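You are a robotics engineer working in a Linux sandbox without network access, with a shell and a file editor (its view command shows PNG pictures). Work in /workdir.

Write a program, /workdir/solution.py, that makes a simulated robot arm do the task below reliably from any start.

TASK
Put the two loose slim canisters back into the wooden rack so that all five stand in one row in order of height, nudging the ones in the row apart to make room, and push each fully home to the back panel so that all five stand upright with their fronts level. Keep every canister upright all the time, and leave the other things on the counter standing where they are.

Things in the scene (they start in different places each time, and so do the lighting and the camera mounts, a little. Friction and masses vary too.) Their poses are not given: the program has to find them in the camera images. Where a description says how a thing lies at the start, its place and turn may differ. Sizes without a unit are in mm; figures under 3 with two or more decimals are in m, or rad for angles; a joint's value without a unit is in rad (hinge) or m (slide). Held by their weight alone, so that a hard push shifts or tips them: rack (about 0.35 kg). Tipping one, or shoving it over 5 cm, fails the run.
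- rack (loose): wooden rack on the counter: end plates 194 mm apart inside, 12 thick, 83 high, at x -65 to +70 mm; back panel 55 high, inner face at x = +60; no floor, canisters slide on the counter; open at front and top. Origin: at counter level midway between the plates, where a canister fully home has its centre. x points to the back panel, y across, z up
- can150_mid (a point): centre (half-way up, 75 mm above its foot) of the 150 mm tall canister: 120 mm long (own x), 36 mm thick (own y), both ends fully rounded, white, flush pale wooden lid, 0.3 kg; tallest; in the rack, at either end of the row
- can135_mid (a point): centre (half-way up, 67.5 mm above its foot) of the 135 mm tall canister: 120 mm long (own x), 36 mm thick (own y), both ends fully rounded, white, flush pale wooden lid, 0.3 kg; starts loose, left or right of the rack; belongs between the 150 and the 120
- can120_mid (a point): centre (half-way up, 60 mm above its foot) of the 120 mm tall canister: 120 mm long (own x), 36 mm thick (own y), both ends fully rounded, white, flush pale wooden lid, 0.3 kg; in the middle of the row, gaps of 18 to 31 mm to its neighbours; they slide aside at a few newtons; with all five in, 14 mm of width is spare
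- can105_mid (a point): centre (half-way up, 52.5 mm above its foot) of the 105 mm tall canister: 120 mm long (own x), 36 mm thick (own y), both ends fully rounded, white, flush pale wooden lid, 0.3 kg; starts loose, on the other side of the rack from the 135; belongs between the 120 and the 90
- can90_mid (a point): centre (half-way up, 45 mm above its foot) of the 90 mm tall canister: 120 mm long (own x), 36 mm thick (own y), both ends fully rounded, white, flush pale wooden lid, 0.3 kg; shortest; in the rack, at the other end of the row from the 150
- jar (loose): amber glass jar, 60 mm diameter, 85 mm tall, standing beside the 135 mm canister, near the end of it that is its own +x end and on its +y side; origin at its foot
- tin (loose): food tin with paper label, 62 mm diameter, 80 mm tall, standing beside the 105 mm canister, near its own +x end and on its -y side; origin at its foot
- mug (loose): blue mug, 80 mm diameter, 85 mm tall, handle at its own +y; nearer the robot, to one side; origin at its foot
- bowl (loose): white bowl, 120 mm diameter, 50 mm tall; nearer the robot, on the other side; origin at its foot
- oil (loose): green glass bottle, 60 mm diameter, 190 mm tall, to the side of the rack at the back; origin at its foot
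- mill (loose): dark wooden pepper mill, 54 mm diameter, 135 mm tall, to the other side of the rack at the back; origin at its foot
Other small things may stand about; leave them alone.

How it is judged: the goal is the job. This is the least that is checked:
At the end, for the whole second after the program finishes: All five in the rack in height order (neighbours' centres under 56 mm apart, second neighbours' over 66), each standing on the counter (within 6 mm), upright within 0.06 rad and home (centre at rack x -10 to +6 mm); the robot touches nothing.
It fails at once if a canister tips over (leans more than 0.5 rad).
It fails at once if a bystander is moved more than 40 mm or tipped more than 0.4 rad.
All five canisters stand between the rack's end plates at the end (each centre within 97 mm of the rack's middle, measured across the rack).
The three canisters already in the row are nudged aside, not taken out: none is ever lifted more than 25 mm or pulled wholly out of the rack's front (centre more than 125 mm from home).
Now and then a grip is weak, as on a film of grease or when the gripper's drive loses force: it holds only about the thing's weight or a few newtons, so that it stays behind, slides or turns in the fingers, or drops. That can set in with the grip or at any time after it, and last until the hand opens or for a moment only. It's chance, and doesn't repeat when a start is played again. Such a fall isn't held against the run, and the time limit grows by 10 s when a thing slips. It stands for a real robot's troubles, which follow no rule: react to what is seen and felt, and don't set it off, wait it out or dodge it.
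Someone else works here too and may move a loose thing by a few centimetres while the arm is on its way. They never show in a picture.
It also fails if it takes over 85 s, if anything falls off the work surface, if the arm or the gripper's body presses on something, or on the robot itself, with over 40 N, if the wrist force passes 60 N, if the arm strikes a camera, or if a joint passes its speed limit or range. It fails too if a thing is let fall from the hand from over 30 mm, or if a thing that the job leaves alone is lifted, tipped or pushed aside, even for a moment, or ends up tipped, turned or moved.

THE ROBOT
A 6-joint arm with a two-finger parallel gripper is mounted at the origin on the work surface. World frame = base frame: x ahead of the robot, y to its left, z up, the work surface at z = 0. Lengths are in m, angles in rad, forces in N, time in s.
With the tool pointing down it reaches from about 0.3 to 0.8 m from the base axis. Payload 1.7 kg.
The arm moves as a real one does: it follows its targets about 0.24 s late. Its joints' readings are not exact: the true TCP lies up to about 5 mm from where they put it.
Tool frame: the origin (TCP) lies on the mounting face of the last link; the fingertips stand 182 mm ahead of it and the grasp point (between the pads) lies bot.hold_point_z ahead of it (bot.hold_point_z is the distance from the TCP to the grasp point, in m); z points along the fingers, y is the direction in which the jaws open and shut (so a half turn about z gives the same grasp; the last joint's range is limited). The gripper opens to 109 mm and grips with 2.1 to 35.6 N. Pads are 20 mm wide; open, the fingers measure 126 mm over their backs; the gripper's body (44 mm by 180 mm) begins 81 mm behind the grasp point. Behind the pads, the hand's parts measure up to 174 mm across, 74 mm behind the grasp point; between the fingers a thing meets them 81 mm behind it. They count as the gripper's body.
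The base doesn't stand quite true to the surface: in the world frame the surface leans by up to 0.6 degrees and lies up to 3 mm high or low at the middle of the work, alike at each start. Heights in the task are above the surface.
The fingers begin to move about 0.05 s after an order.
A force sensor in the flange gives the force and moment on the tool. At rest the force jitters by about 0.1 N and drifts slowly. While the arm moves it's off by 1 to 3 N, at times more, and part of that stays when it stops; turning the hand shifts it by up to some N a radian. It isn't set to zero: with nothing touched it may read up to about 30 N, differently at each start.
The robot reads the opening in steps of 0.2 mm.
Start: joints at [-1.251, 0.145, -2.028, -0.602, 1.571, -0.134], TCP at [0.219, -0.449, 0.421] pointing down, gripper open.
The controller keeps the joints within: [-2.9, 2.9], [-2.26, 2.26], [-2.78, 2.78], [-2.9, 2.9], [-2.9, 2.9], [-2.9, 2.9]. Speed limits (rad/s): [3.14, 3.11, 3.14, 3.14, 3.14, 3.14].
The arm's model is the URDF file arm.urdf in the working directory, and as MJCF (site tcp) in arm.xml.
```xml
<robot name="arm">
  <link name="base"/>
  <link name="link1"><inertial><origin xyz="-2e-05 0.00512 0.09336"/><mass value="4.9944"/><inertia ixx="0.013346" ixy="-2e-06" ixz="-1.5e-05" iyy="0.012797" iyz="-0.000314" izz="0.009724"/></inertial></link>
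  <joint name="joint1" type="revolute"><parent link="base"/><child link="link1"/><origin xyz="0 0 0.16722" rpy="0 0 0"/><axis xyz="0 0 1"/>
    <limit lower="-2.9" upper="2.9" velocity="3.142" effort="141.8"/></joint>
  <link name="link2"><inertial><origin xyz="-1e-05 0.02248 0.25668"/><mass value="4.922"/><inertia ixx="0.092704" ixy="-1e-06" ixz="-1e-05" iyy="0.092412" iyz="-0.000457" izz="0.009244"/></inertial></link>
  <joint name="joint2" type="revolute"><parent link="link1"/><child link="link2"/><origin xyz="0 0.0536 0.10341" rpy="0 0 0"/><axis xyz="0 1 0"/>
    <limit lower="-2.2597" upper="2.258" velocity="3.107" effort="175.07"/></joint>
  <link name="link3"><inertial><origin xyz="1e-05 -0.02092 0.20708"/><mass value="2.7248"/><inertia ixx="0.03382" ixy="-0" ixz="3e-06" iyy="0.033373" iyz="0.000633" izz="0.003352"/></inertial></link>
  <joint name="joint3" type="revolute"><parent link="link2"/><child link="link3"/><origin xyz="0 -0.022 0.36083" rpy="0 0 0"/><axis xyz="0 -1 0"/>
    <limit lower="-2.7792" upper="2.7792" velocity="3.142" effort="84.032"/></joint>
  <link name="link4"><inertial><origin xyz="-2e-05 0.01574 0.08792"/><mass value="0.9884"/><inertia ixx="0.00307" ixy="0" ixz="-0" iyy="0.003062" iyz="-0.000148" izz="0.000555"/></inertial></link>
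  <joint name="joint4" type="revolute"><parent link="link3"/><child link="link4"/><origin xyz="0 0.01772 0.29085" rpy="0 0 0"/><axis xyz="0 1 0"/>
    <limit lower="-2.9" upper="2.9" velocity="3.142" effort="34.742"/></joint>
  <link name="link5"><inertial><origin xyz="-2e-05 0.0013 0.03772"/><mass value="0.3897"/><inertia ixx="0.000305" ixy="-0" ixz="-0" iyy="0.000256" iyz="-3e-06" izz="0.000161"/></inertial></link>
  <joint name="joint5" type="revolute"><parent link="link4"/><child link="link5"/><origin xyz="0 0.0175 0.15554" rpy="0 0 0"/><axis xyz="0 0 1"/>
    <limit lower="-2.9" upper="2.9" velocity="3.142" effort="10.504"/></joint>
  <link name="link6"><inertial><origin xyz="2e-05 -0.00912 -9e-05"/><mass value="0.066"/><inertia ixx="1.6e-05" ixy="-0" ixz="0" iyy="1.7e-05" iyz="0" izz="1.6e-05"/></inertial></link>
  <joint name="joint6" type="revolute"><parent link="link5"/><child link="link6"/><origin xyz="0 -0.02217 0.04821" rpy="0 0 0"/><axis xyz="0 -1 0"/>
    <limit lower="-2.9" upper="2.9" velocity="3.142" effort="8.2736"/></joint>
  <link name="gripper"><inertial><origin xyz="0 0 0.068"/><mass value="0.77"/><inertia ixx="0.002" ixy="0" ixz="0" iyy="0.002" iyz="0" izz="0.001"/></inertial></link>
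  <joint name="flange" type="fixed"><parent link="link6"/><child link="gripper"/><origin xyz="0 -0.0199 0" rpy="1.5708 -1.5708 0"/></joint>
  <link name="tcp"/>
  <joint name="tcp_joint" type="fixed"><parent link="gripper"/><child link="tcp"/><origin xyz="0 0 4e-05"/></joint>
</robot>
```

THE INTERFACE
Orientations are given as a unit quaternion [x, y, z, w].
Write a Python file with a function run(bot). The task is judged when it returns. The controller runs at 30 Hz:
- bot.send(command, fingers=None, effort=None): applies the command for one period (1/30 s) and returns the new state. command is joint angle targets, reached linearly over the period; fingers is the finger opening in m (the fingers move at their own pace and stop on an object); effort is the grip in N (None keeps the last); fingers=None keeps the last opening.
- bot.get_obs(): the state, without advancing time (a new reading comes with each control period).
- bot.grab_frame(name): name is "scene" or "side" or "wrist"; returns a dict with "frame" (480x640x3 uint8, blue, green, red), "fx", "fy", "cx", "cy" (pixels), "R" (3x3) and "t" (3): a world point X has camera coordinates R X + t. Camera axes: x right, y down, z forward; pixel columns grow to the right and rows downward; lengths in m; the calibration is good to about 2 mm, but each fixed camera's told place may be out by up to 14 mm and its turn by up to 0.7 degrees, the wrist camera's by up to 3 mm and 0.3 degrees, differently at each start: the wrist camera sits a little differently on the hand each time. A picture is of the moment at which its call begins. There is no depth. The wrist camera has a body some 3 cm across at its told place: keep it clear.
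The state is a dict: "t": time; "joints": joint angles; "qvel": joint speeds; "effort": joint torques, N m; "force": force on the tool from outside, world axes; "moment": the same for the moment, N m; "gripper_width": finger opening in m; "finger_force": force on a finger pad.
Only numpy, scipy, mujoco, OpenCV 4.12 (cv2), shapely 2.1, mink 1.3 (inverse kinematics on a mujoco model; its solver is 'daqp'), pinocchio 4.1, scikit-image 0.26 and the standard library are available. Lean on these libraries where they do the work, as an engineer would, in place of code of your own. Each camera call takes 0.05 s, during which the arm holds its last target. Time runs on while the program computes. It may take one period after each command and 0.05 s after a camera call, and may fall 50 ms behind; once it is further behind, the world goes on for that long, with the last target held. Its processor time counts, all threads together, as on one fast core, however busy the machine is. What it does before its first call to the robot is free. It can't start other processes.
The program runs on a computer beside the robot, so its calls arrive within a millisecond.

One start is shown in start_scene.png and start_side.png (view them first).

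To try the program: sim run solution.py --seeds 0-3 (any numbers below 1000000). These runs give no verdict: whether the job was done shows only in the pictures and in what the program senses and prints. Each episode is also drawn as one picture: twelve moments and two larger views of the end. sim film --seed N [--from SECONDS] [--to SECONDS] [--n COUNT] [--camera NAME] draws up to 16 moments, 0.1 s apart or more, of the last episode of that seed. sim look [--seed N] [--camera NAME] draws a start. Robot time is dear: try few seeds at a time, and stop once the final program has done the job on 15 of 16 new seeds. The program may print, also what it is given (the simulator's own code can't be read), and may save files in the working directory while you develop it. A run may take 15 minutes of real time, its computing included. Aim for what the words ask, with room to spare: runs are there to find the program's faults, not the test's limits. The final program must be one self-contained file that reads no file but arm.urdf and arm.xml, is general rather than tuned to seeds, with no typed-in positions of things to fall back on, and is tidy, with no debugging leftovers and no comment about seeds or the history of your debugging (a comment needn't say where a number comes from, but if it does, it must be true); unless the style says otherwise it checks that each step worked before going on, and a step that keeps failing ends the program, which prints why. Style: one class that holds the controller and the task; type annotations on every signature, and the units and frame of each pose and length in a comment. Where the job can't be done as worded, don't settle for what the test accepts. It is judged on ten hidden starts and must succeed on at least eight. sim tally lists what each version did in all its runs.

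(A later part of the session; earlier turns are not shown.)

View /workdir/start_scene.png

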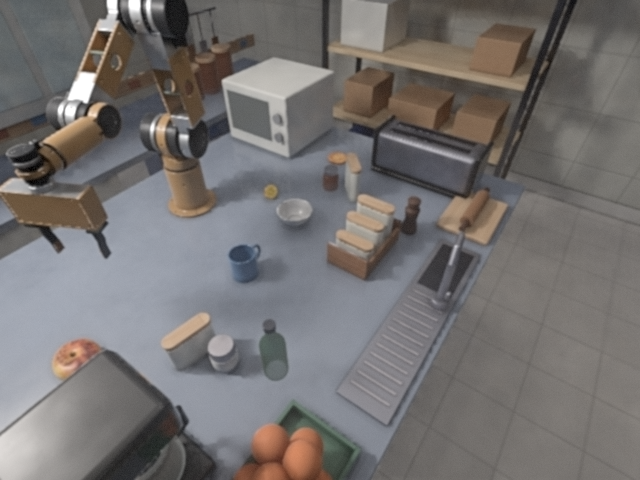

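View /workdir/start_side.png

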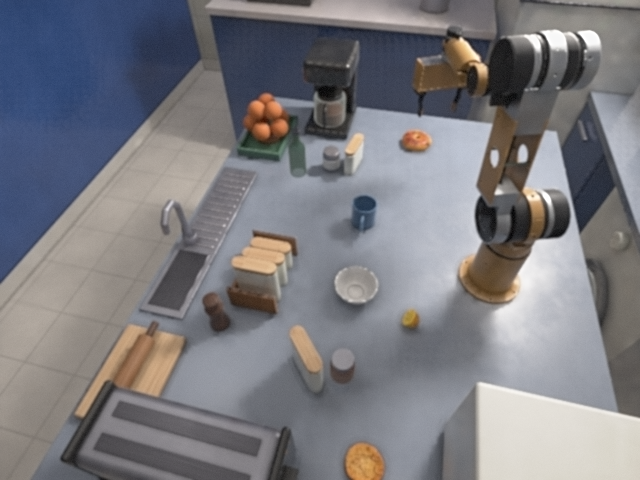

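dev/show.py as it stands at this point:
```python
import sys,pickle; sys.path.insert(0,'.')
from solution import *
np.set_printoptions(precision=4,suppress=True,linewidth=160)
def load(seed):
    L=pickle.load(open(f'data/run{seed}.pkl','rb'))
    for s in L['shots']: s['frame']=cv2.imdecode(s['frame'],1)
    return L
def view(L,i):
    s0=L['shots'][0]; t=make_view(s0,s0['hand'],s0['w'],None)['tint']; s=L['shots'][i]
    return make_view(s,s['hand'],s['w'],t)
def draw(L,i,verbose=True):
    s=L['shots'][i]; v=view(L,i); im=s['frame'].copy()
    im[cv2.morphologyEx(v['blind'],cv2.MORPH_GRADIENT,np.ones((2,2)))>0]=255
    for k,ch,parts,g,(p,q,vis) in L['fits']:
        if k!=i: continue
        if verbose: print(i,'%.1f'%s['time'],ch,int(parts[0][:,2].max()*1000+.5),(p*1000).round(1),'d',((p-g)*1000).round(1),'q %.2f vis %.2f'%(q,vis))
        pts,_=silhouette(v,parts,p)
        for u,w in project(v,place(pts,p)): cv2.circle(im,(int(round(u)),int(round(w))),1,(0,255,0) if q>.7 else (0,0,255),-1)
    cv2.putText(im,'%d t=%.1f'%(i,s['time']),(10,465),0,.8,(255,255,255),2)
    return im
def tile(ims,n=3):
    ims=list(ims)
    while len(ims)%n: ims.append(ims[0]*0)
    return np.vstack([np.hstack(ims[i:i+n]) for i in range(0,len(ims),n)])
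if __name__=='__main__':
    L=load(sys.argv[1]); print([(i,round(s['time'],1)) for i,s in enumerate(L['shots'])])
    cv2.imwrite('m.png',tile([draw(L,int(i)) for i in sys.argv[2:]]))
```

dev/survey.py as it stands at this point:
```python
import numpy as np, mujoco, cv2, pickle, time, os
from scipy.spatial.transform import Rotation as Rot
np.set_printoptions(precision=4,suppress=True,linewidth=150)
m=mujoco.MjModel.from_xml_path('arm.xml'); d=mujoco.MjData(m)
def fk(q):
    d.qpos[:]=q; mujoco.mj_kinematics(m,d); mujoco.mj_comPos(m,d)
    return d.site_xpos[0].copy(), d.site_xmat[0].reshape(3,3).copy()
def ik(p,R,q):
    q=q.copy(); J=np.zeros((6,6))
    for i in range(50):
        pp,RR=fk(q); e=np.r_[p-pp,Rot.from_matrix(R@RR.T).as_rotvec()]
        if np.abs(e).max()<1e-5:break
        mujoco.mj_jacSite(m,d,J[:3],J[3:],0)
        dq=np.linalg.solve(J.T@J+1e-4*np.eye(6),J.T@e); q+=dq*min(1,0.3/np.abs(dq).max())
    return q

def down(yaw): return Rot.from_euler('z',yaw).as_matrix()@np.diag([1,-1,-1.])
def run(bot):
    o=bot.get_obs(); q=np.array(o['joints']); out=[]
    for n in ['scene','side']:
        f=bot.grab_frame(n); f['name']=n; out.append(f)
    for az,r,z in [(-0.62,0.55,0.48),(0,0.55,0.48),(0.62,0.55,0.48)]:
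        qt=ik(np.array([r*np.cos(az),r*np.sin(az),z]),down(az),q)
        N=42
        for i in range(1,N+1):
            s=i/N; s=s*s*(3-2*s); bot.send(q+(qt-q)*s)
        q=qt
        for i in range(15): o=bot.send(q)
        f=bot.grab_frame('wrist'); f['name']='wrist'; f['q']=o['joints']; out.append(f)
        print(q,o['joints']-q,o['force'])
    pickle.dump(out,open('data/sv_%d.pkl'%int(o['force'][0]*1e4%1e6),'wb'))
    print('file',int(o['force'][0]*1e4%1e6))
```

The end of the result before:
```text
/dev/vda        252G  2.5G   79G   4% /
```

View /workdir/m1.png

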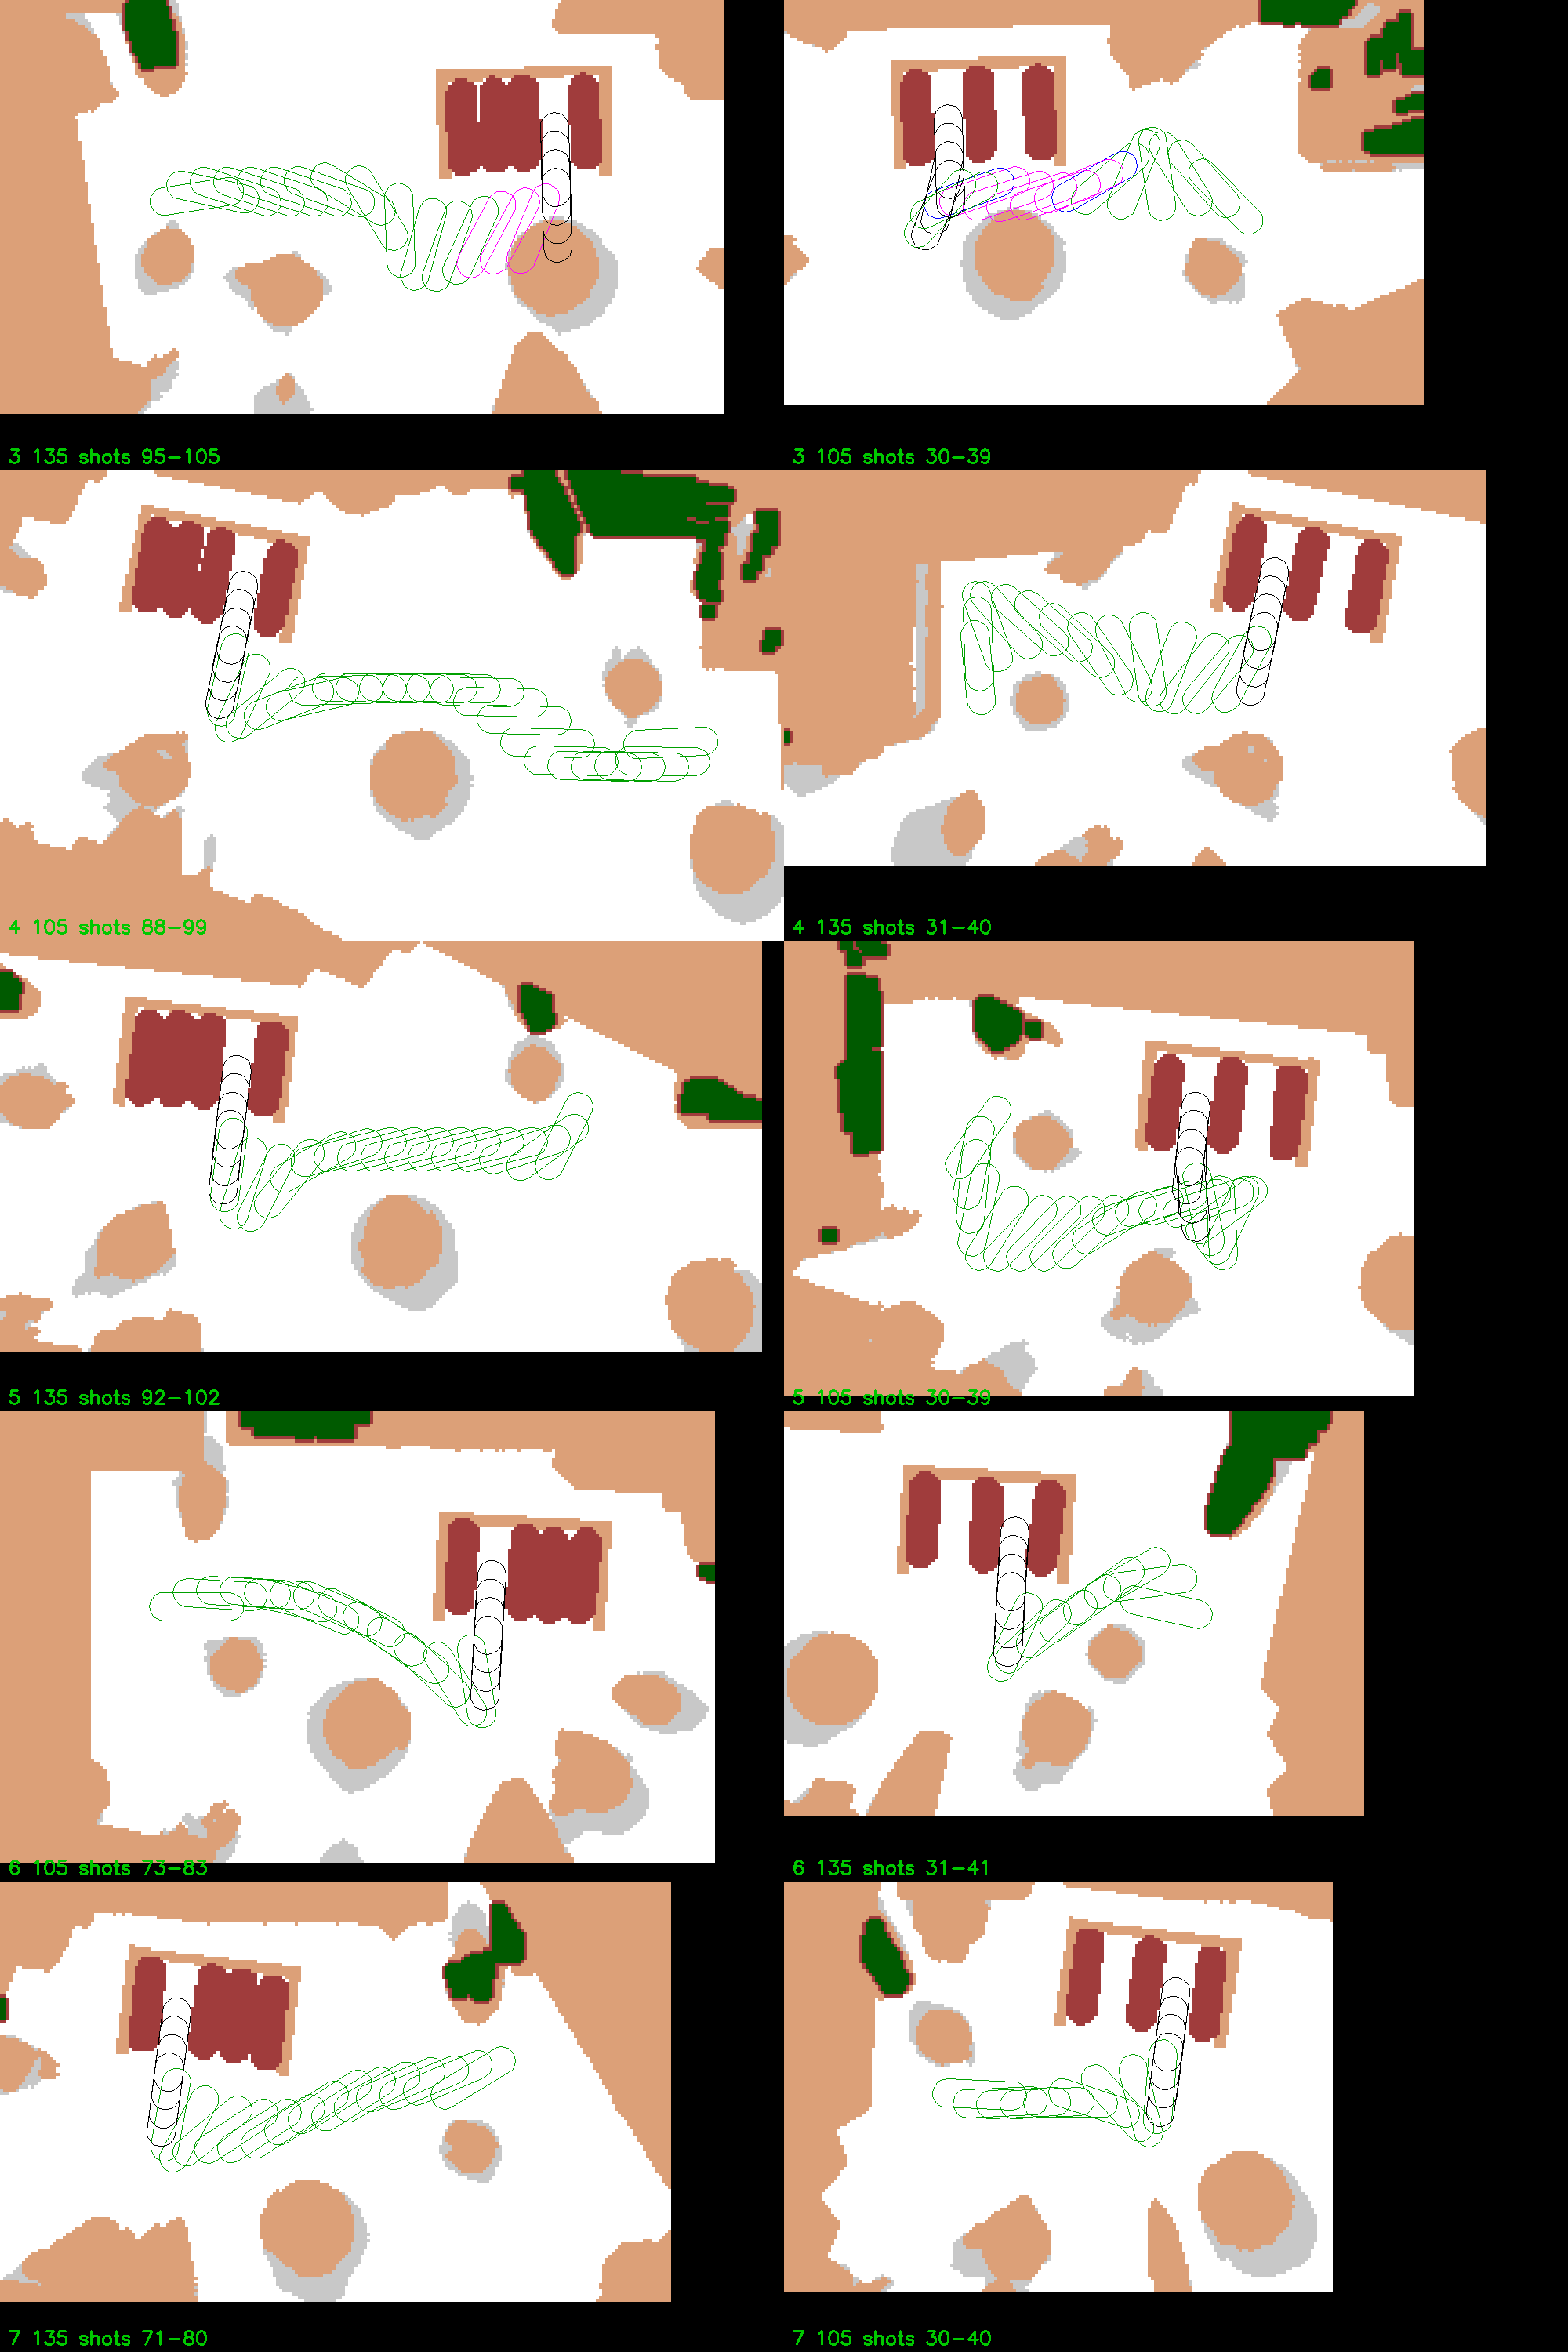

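```bash
cd /workdir; python - <<'E'
import sys; sys.path.insert(0,'dev')
from show import *
from survey import fk
for seed in (4,2,3,7):
    L=load(seed); g=np.array(L['log']); print(seed)
    for k,ch,parts,gs,(p,q,vis) in L['fits']:
        t=L['shots'][k]['time']
        if 5<t<18.5 and (ch=='warmth' or (t>8 and vis<.5)): print('  %.1f'%t,ch,int(parts[0][:,2].max()*1000+.5),(p*1000).round(1),'%.2f %.2f'%(q,vis))
    m=g[(g[:,16]==150)]
    print('  cmd y',(m[::3,2]*1000).round(1)); print('  act y',np.array([fk(r[5:11])[0][1]*1000 for r in m[::3]]).round(1))
E
```

```text
4
  5.5 warmth 83 [ 627.9   70.8   -0.9 -189.4] 0.90 0.51
  5.5 warmth 83 [ 627.9   70.8   -0.9 -189.3] 0.90 0.51
  5.5 warmth 83 [ 629.5   78.9   -0.9 -189.9] 0.62 0.50
  8.5 paleness 150 [ 637.4  130.9    0.7 -184.4] 1.00 0.35
  8.5 warmth 83 [ 629.2   76.5   -0.9 -192.8] 0.74 0.61
  9.4 paleness 150 [ 641.2  155.5    2.2 -200.1] 0.95 0.35
  13.1 paleness 120 [ 626.7   72.6    0.4 -187. ] 1.00 0.35
  13.1 warmth 83 [ 628.2   75.5   -0.9 -200.3] 0.95 0.48
  15.0 paleness 120 [ 626.3   76.6    2.6 -200.4] 1.00 0.37
  17.8 warmth 83 [ 628.    74.8    0.3 -197.4] 0.92 0.43
  17.8 warmth 83 [ 628.    74.8    0.3 -197.4] 0.92 0.43
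  17.8 warmth 83 [ 628.    74.8    0.3 -197.4] 0.92 0.43
  17.9 warmth 83 [ 628.    74.8    0.2 -197.4] 0.93 0.43
  17.9 warmth 83 [ 628.    74.8    0.2 -197.5] 0.93 0.43
  17.9 warmth 83 [ 628.    74.8    0.2 -197.4] 0.94 0.43
  cmd y [130.9 131.1 133.4 139.4 147.  152.3 153.9 154.  153.9 153.7 153.2 153.  153. ]
  act y [130.9 130.8 130.8 131.4 136.8 145.9 152.9 155.  155.  155.1 154.8 153.8 153. ]
2
  5.5 warmth 83 [ 627.6 -107.     3.2 -189.2] 0.94 0.52
  5.5 warmth 83 [ 627.6 -107.     3.2 -189.2] 0.94 0.52
  5.5 warmth 83 [ 627.6 -107.     3.2 -189.1] 0.94 0.52
  8.3 paleness 150 [ 614.6 -164.     4.9 -189.5] 1.00 0.35
  8.4 warmth 83 [ 628.2 -107.4    3.2 -190.1] 0.77 0.67
  9.1 paleness 150 [ 610.8 -184.7    9.  -201. ] 0.97 0.35
  12.8 paleness 120 [ 625.1 -104.3    4.8 -192.8] 1.00 0.35
  12.9 warmth 83 [ 627.7 -108.5    3.2 -191.4] 0.96 0.48
  14.8 paleness 120 [ 624.4 -108.3    9.2 -192. ] 1.00 0.35
  17.5 warmth 83 [ 627.5 -108.8    3.5 -191.3] 0.93 0.39
  17.5 warmth 83 [ 627.5 -108.8    3.5 -191.3] 0.93 0.39
  17.5 warmth 83 [ 627.5 -108.8    3.5 -191.3] 0.93 0.39
  18.4 warmth 83 [ 627.4 -108.8    3.6 -190.7] 0.96 0.39
  18.4 warmth 83 [ 627.4 -108.8    3.6 -190.8] 0.95 0.39
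  18.4 warmth 83 [ 627.4 -108.8    3.6 -190.8] 0.95 0.39
  cmd y [-163.9 -164.1 -166.3 -172.4 -179.4 -183.3 -183.9 -183.9 -184.  -184.2 -184.4 -184.4]
  act y [-163.9 -163.8 -163.7 -164.  -169.  -178.  -184.1 -185.2 -185.2 -185.2 -184.9 -184.5]
3
  5.5 warmth 83 [ 573.6 -119.5    5.5   27.4] 0.85 0.51
  5.5 warmth 83 [ 573.9 -128.6    5.5   27.8] 0.75 0.39
  5.5 warmth 83 [ 573.6 -119.5    5.5   27.4] 0.84 0.51
  8.4 paleness 150 [ 573.6 -178.8    5.9   31.8] 0.97 0.35
  8.4 warmth 83 [ 574.4 -120.1    5.5   28.3] 0.85 0.66
  9.2 paleness 150 [ 574.1 -199.7   11.2   24.3] 0.97 0.35
  12.8 paleness 120 [ 572.4 -121.3    7.    26. ] 1.00 0.35
  12.9 warmth 83 [ 574.4 -121.3    5.5   24.7] 0.97 0.49
  14.8 paleness 120 [ 572.8 -121.7    6.4   23.6] 1.00 0.37
  17.6 warmth 83 [ 573.7 -121.1    5.8   25.2] 0.95 0.37
  17.6 warmth 83 [ 573.9 -130.2    5.8   26.2] 0.81 0.23
  17.6 warmth 83 [ 573.7 -121.1    5.8   25.3] 0.95 0.37
  17.7 warmth 83 [ 573.7 -121.1    5.8   25.2] 0.95 0.37
  17.7 warmth 83 [ 573.7 -121.1    5.8   25.2] 0.95 0.37
  17.7 warmth 83 [ 573.7 -121.1    5.8   25.2] 0.95 0.37
  cmd y [-178.9 -179.1 -181.4 -187.6 -194.6 -198.2 -198.7 -198.7 -198.7 -198.8 -198.9 -198.9]
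  act y [-178.8 -178.7 -178.7 -179.  -184.6 -193.3 -199.  -199.9 -200.  -199.9 -199.4 -199. ]
7
  5.5 warmth 83 [ 648.7   -6.8    4.4 -124.8] 0.72 0.51
  5.5 warmth 83 [ 648.7   -6.8    4.4 -124.8] 0.72 0.51
  5.5 warmth 83 [ 648.7   -6.8    4.4 -124.8] 0.72 0.51
  8.5 paleness 150 [ 654.7   57.9    4.4 -113.9] 1.00 0.36
  8.5 warmth 83 [ 649.7   -5.5    4.4 -126.4] 0.70 0.58
  9.2 paleness 150 [ 657.1   73.8   10.  -127.3] 0.97 0.36
  13.0 paleness 120 [ 647.9   -5.9    5.  -117.5] 1.00 0.36
  13.0 warmth 83 [ 649.7   -5.8    4.4 -129.5] 0.99 0.49
  15.0 paleness 120 [ 647.3   -4.9    8.  -132.1] 0.97 0.36
  17.8 warmth 83 [ 648.9   -6.9    4.2 -128.7] 0.94 0.38
  17.8 warmth 83 [ 648.9   -6.9    4.2 -128.7] 0.94 0.38
  17.8 warmth 83 [ 649.9    1.2    4.2 -129.4] 0.78 0.22
  17.8 warmth 83 [ 648.9   -6.9    4.1 -128.6] 0.94 0.38
  17.8 warmth 83 [ 648.9   -6.9    4.1 -128.6] 0.94 0.38
  17.8 warmth 83 [ 649.9    1.2    4.1 -129.2] 0.78 0.22
  cmd y [56.7 56.9 59.3 65.2 70.3 71.7 71.8 71.7 71.6 71.4 71.3 71.3]
  act y [56.9 56.9 56.9 58.3 63.7 70.1 72.9 72.9 72.9 72.8 72.2 71.5]
```

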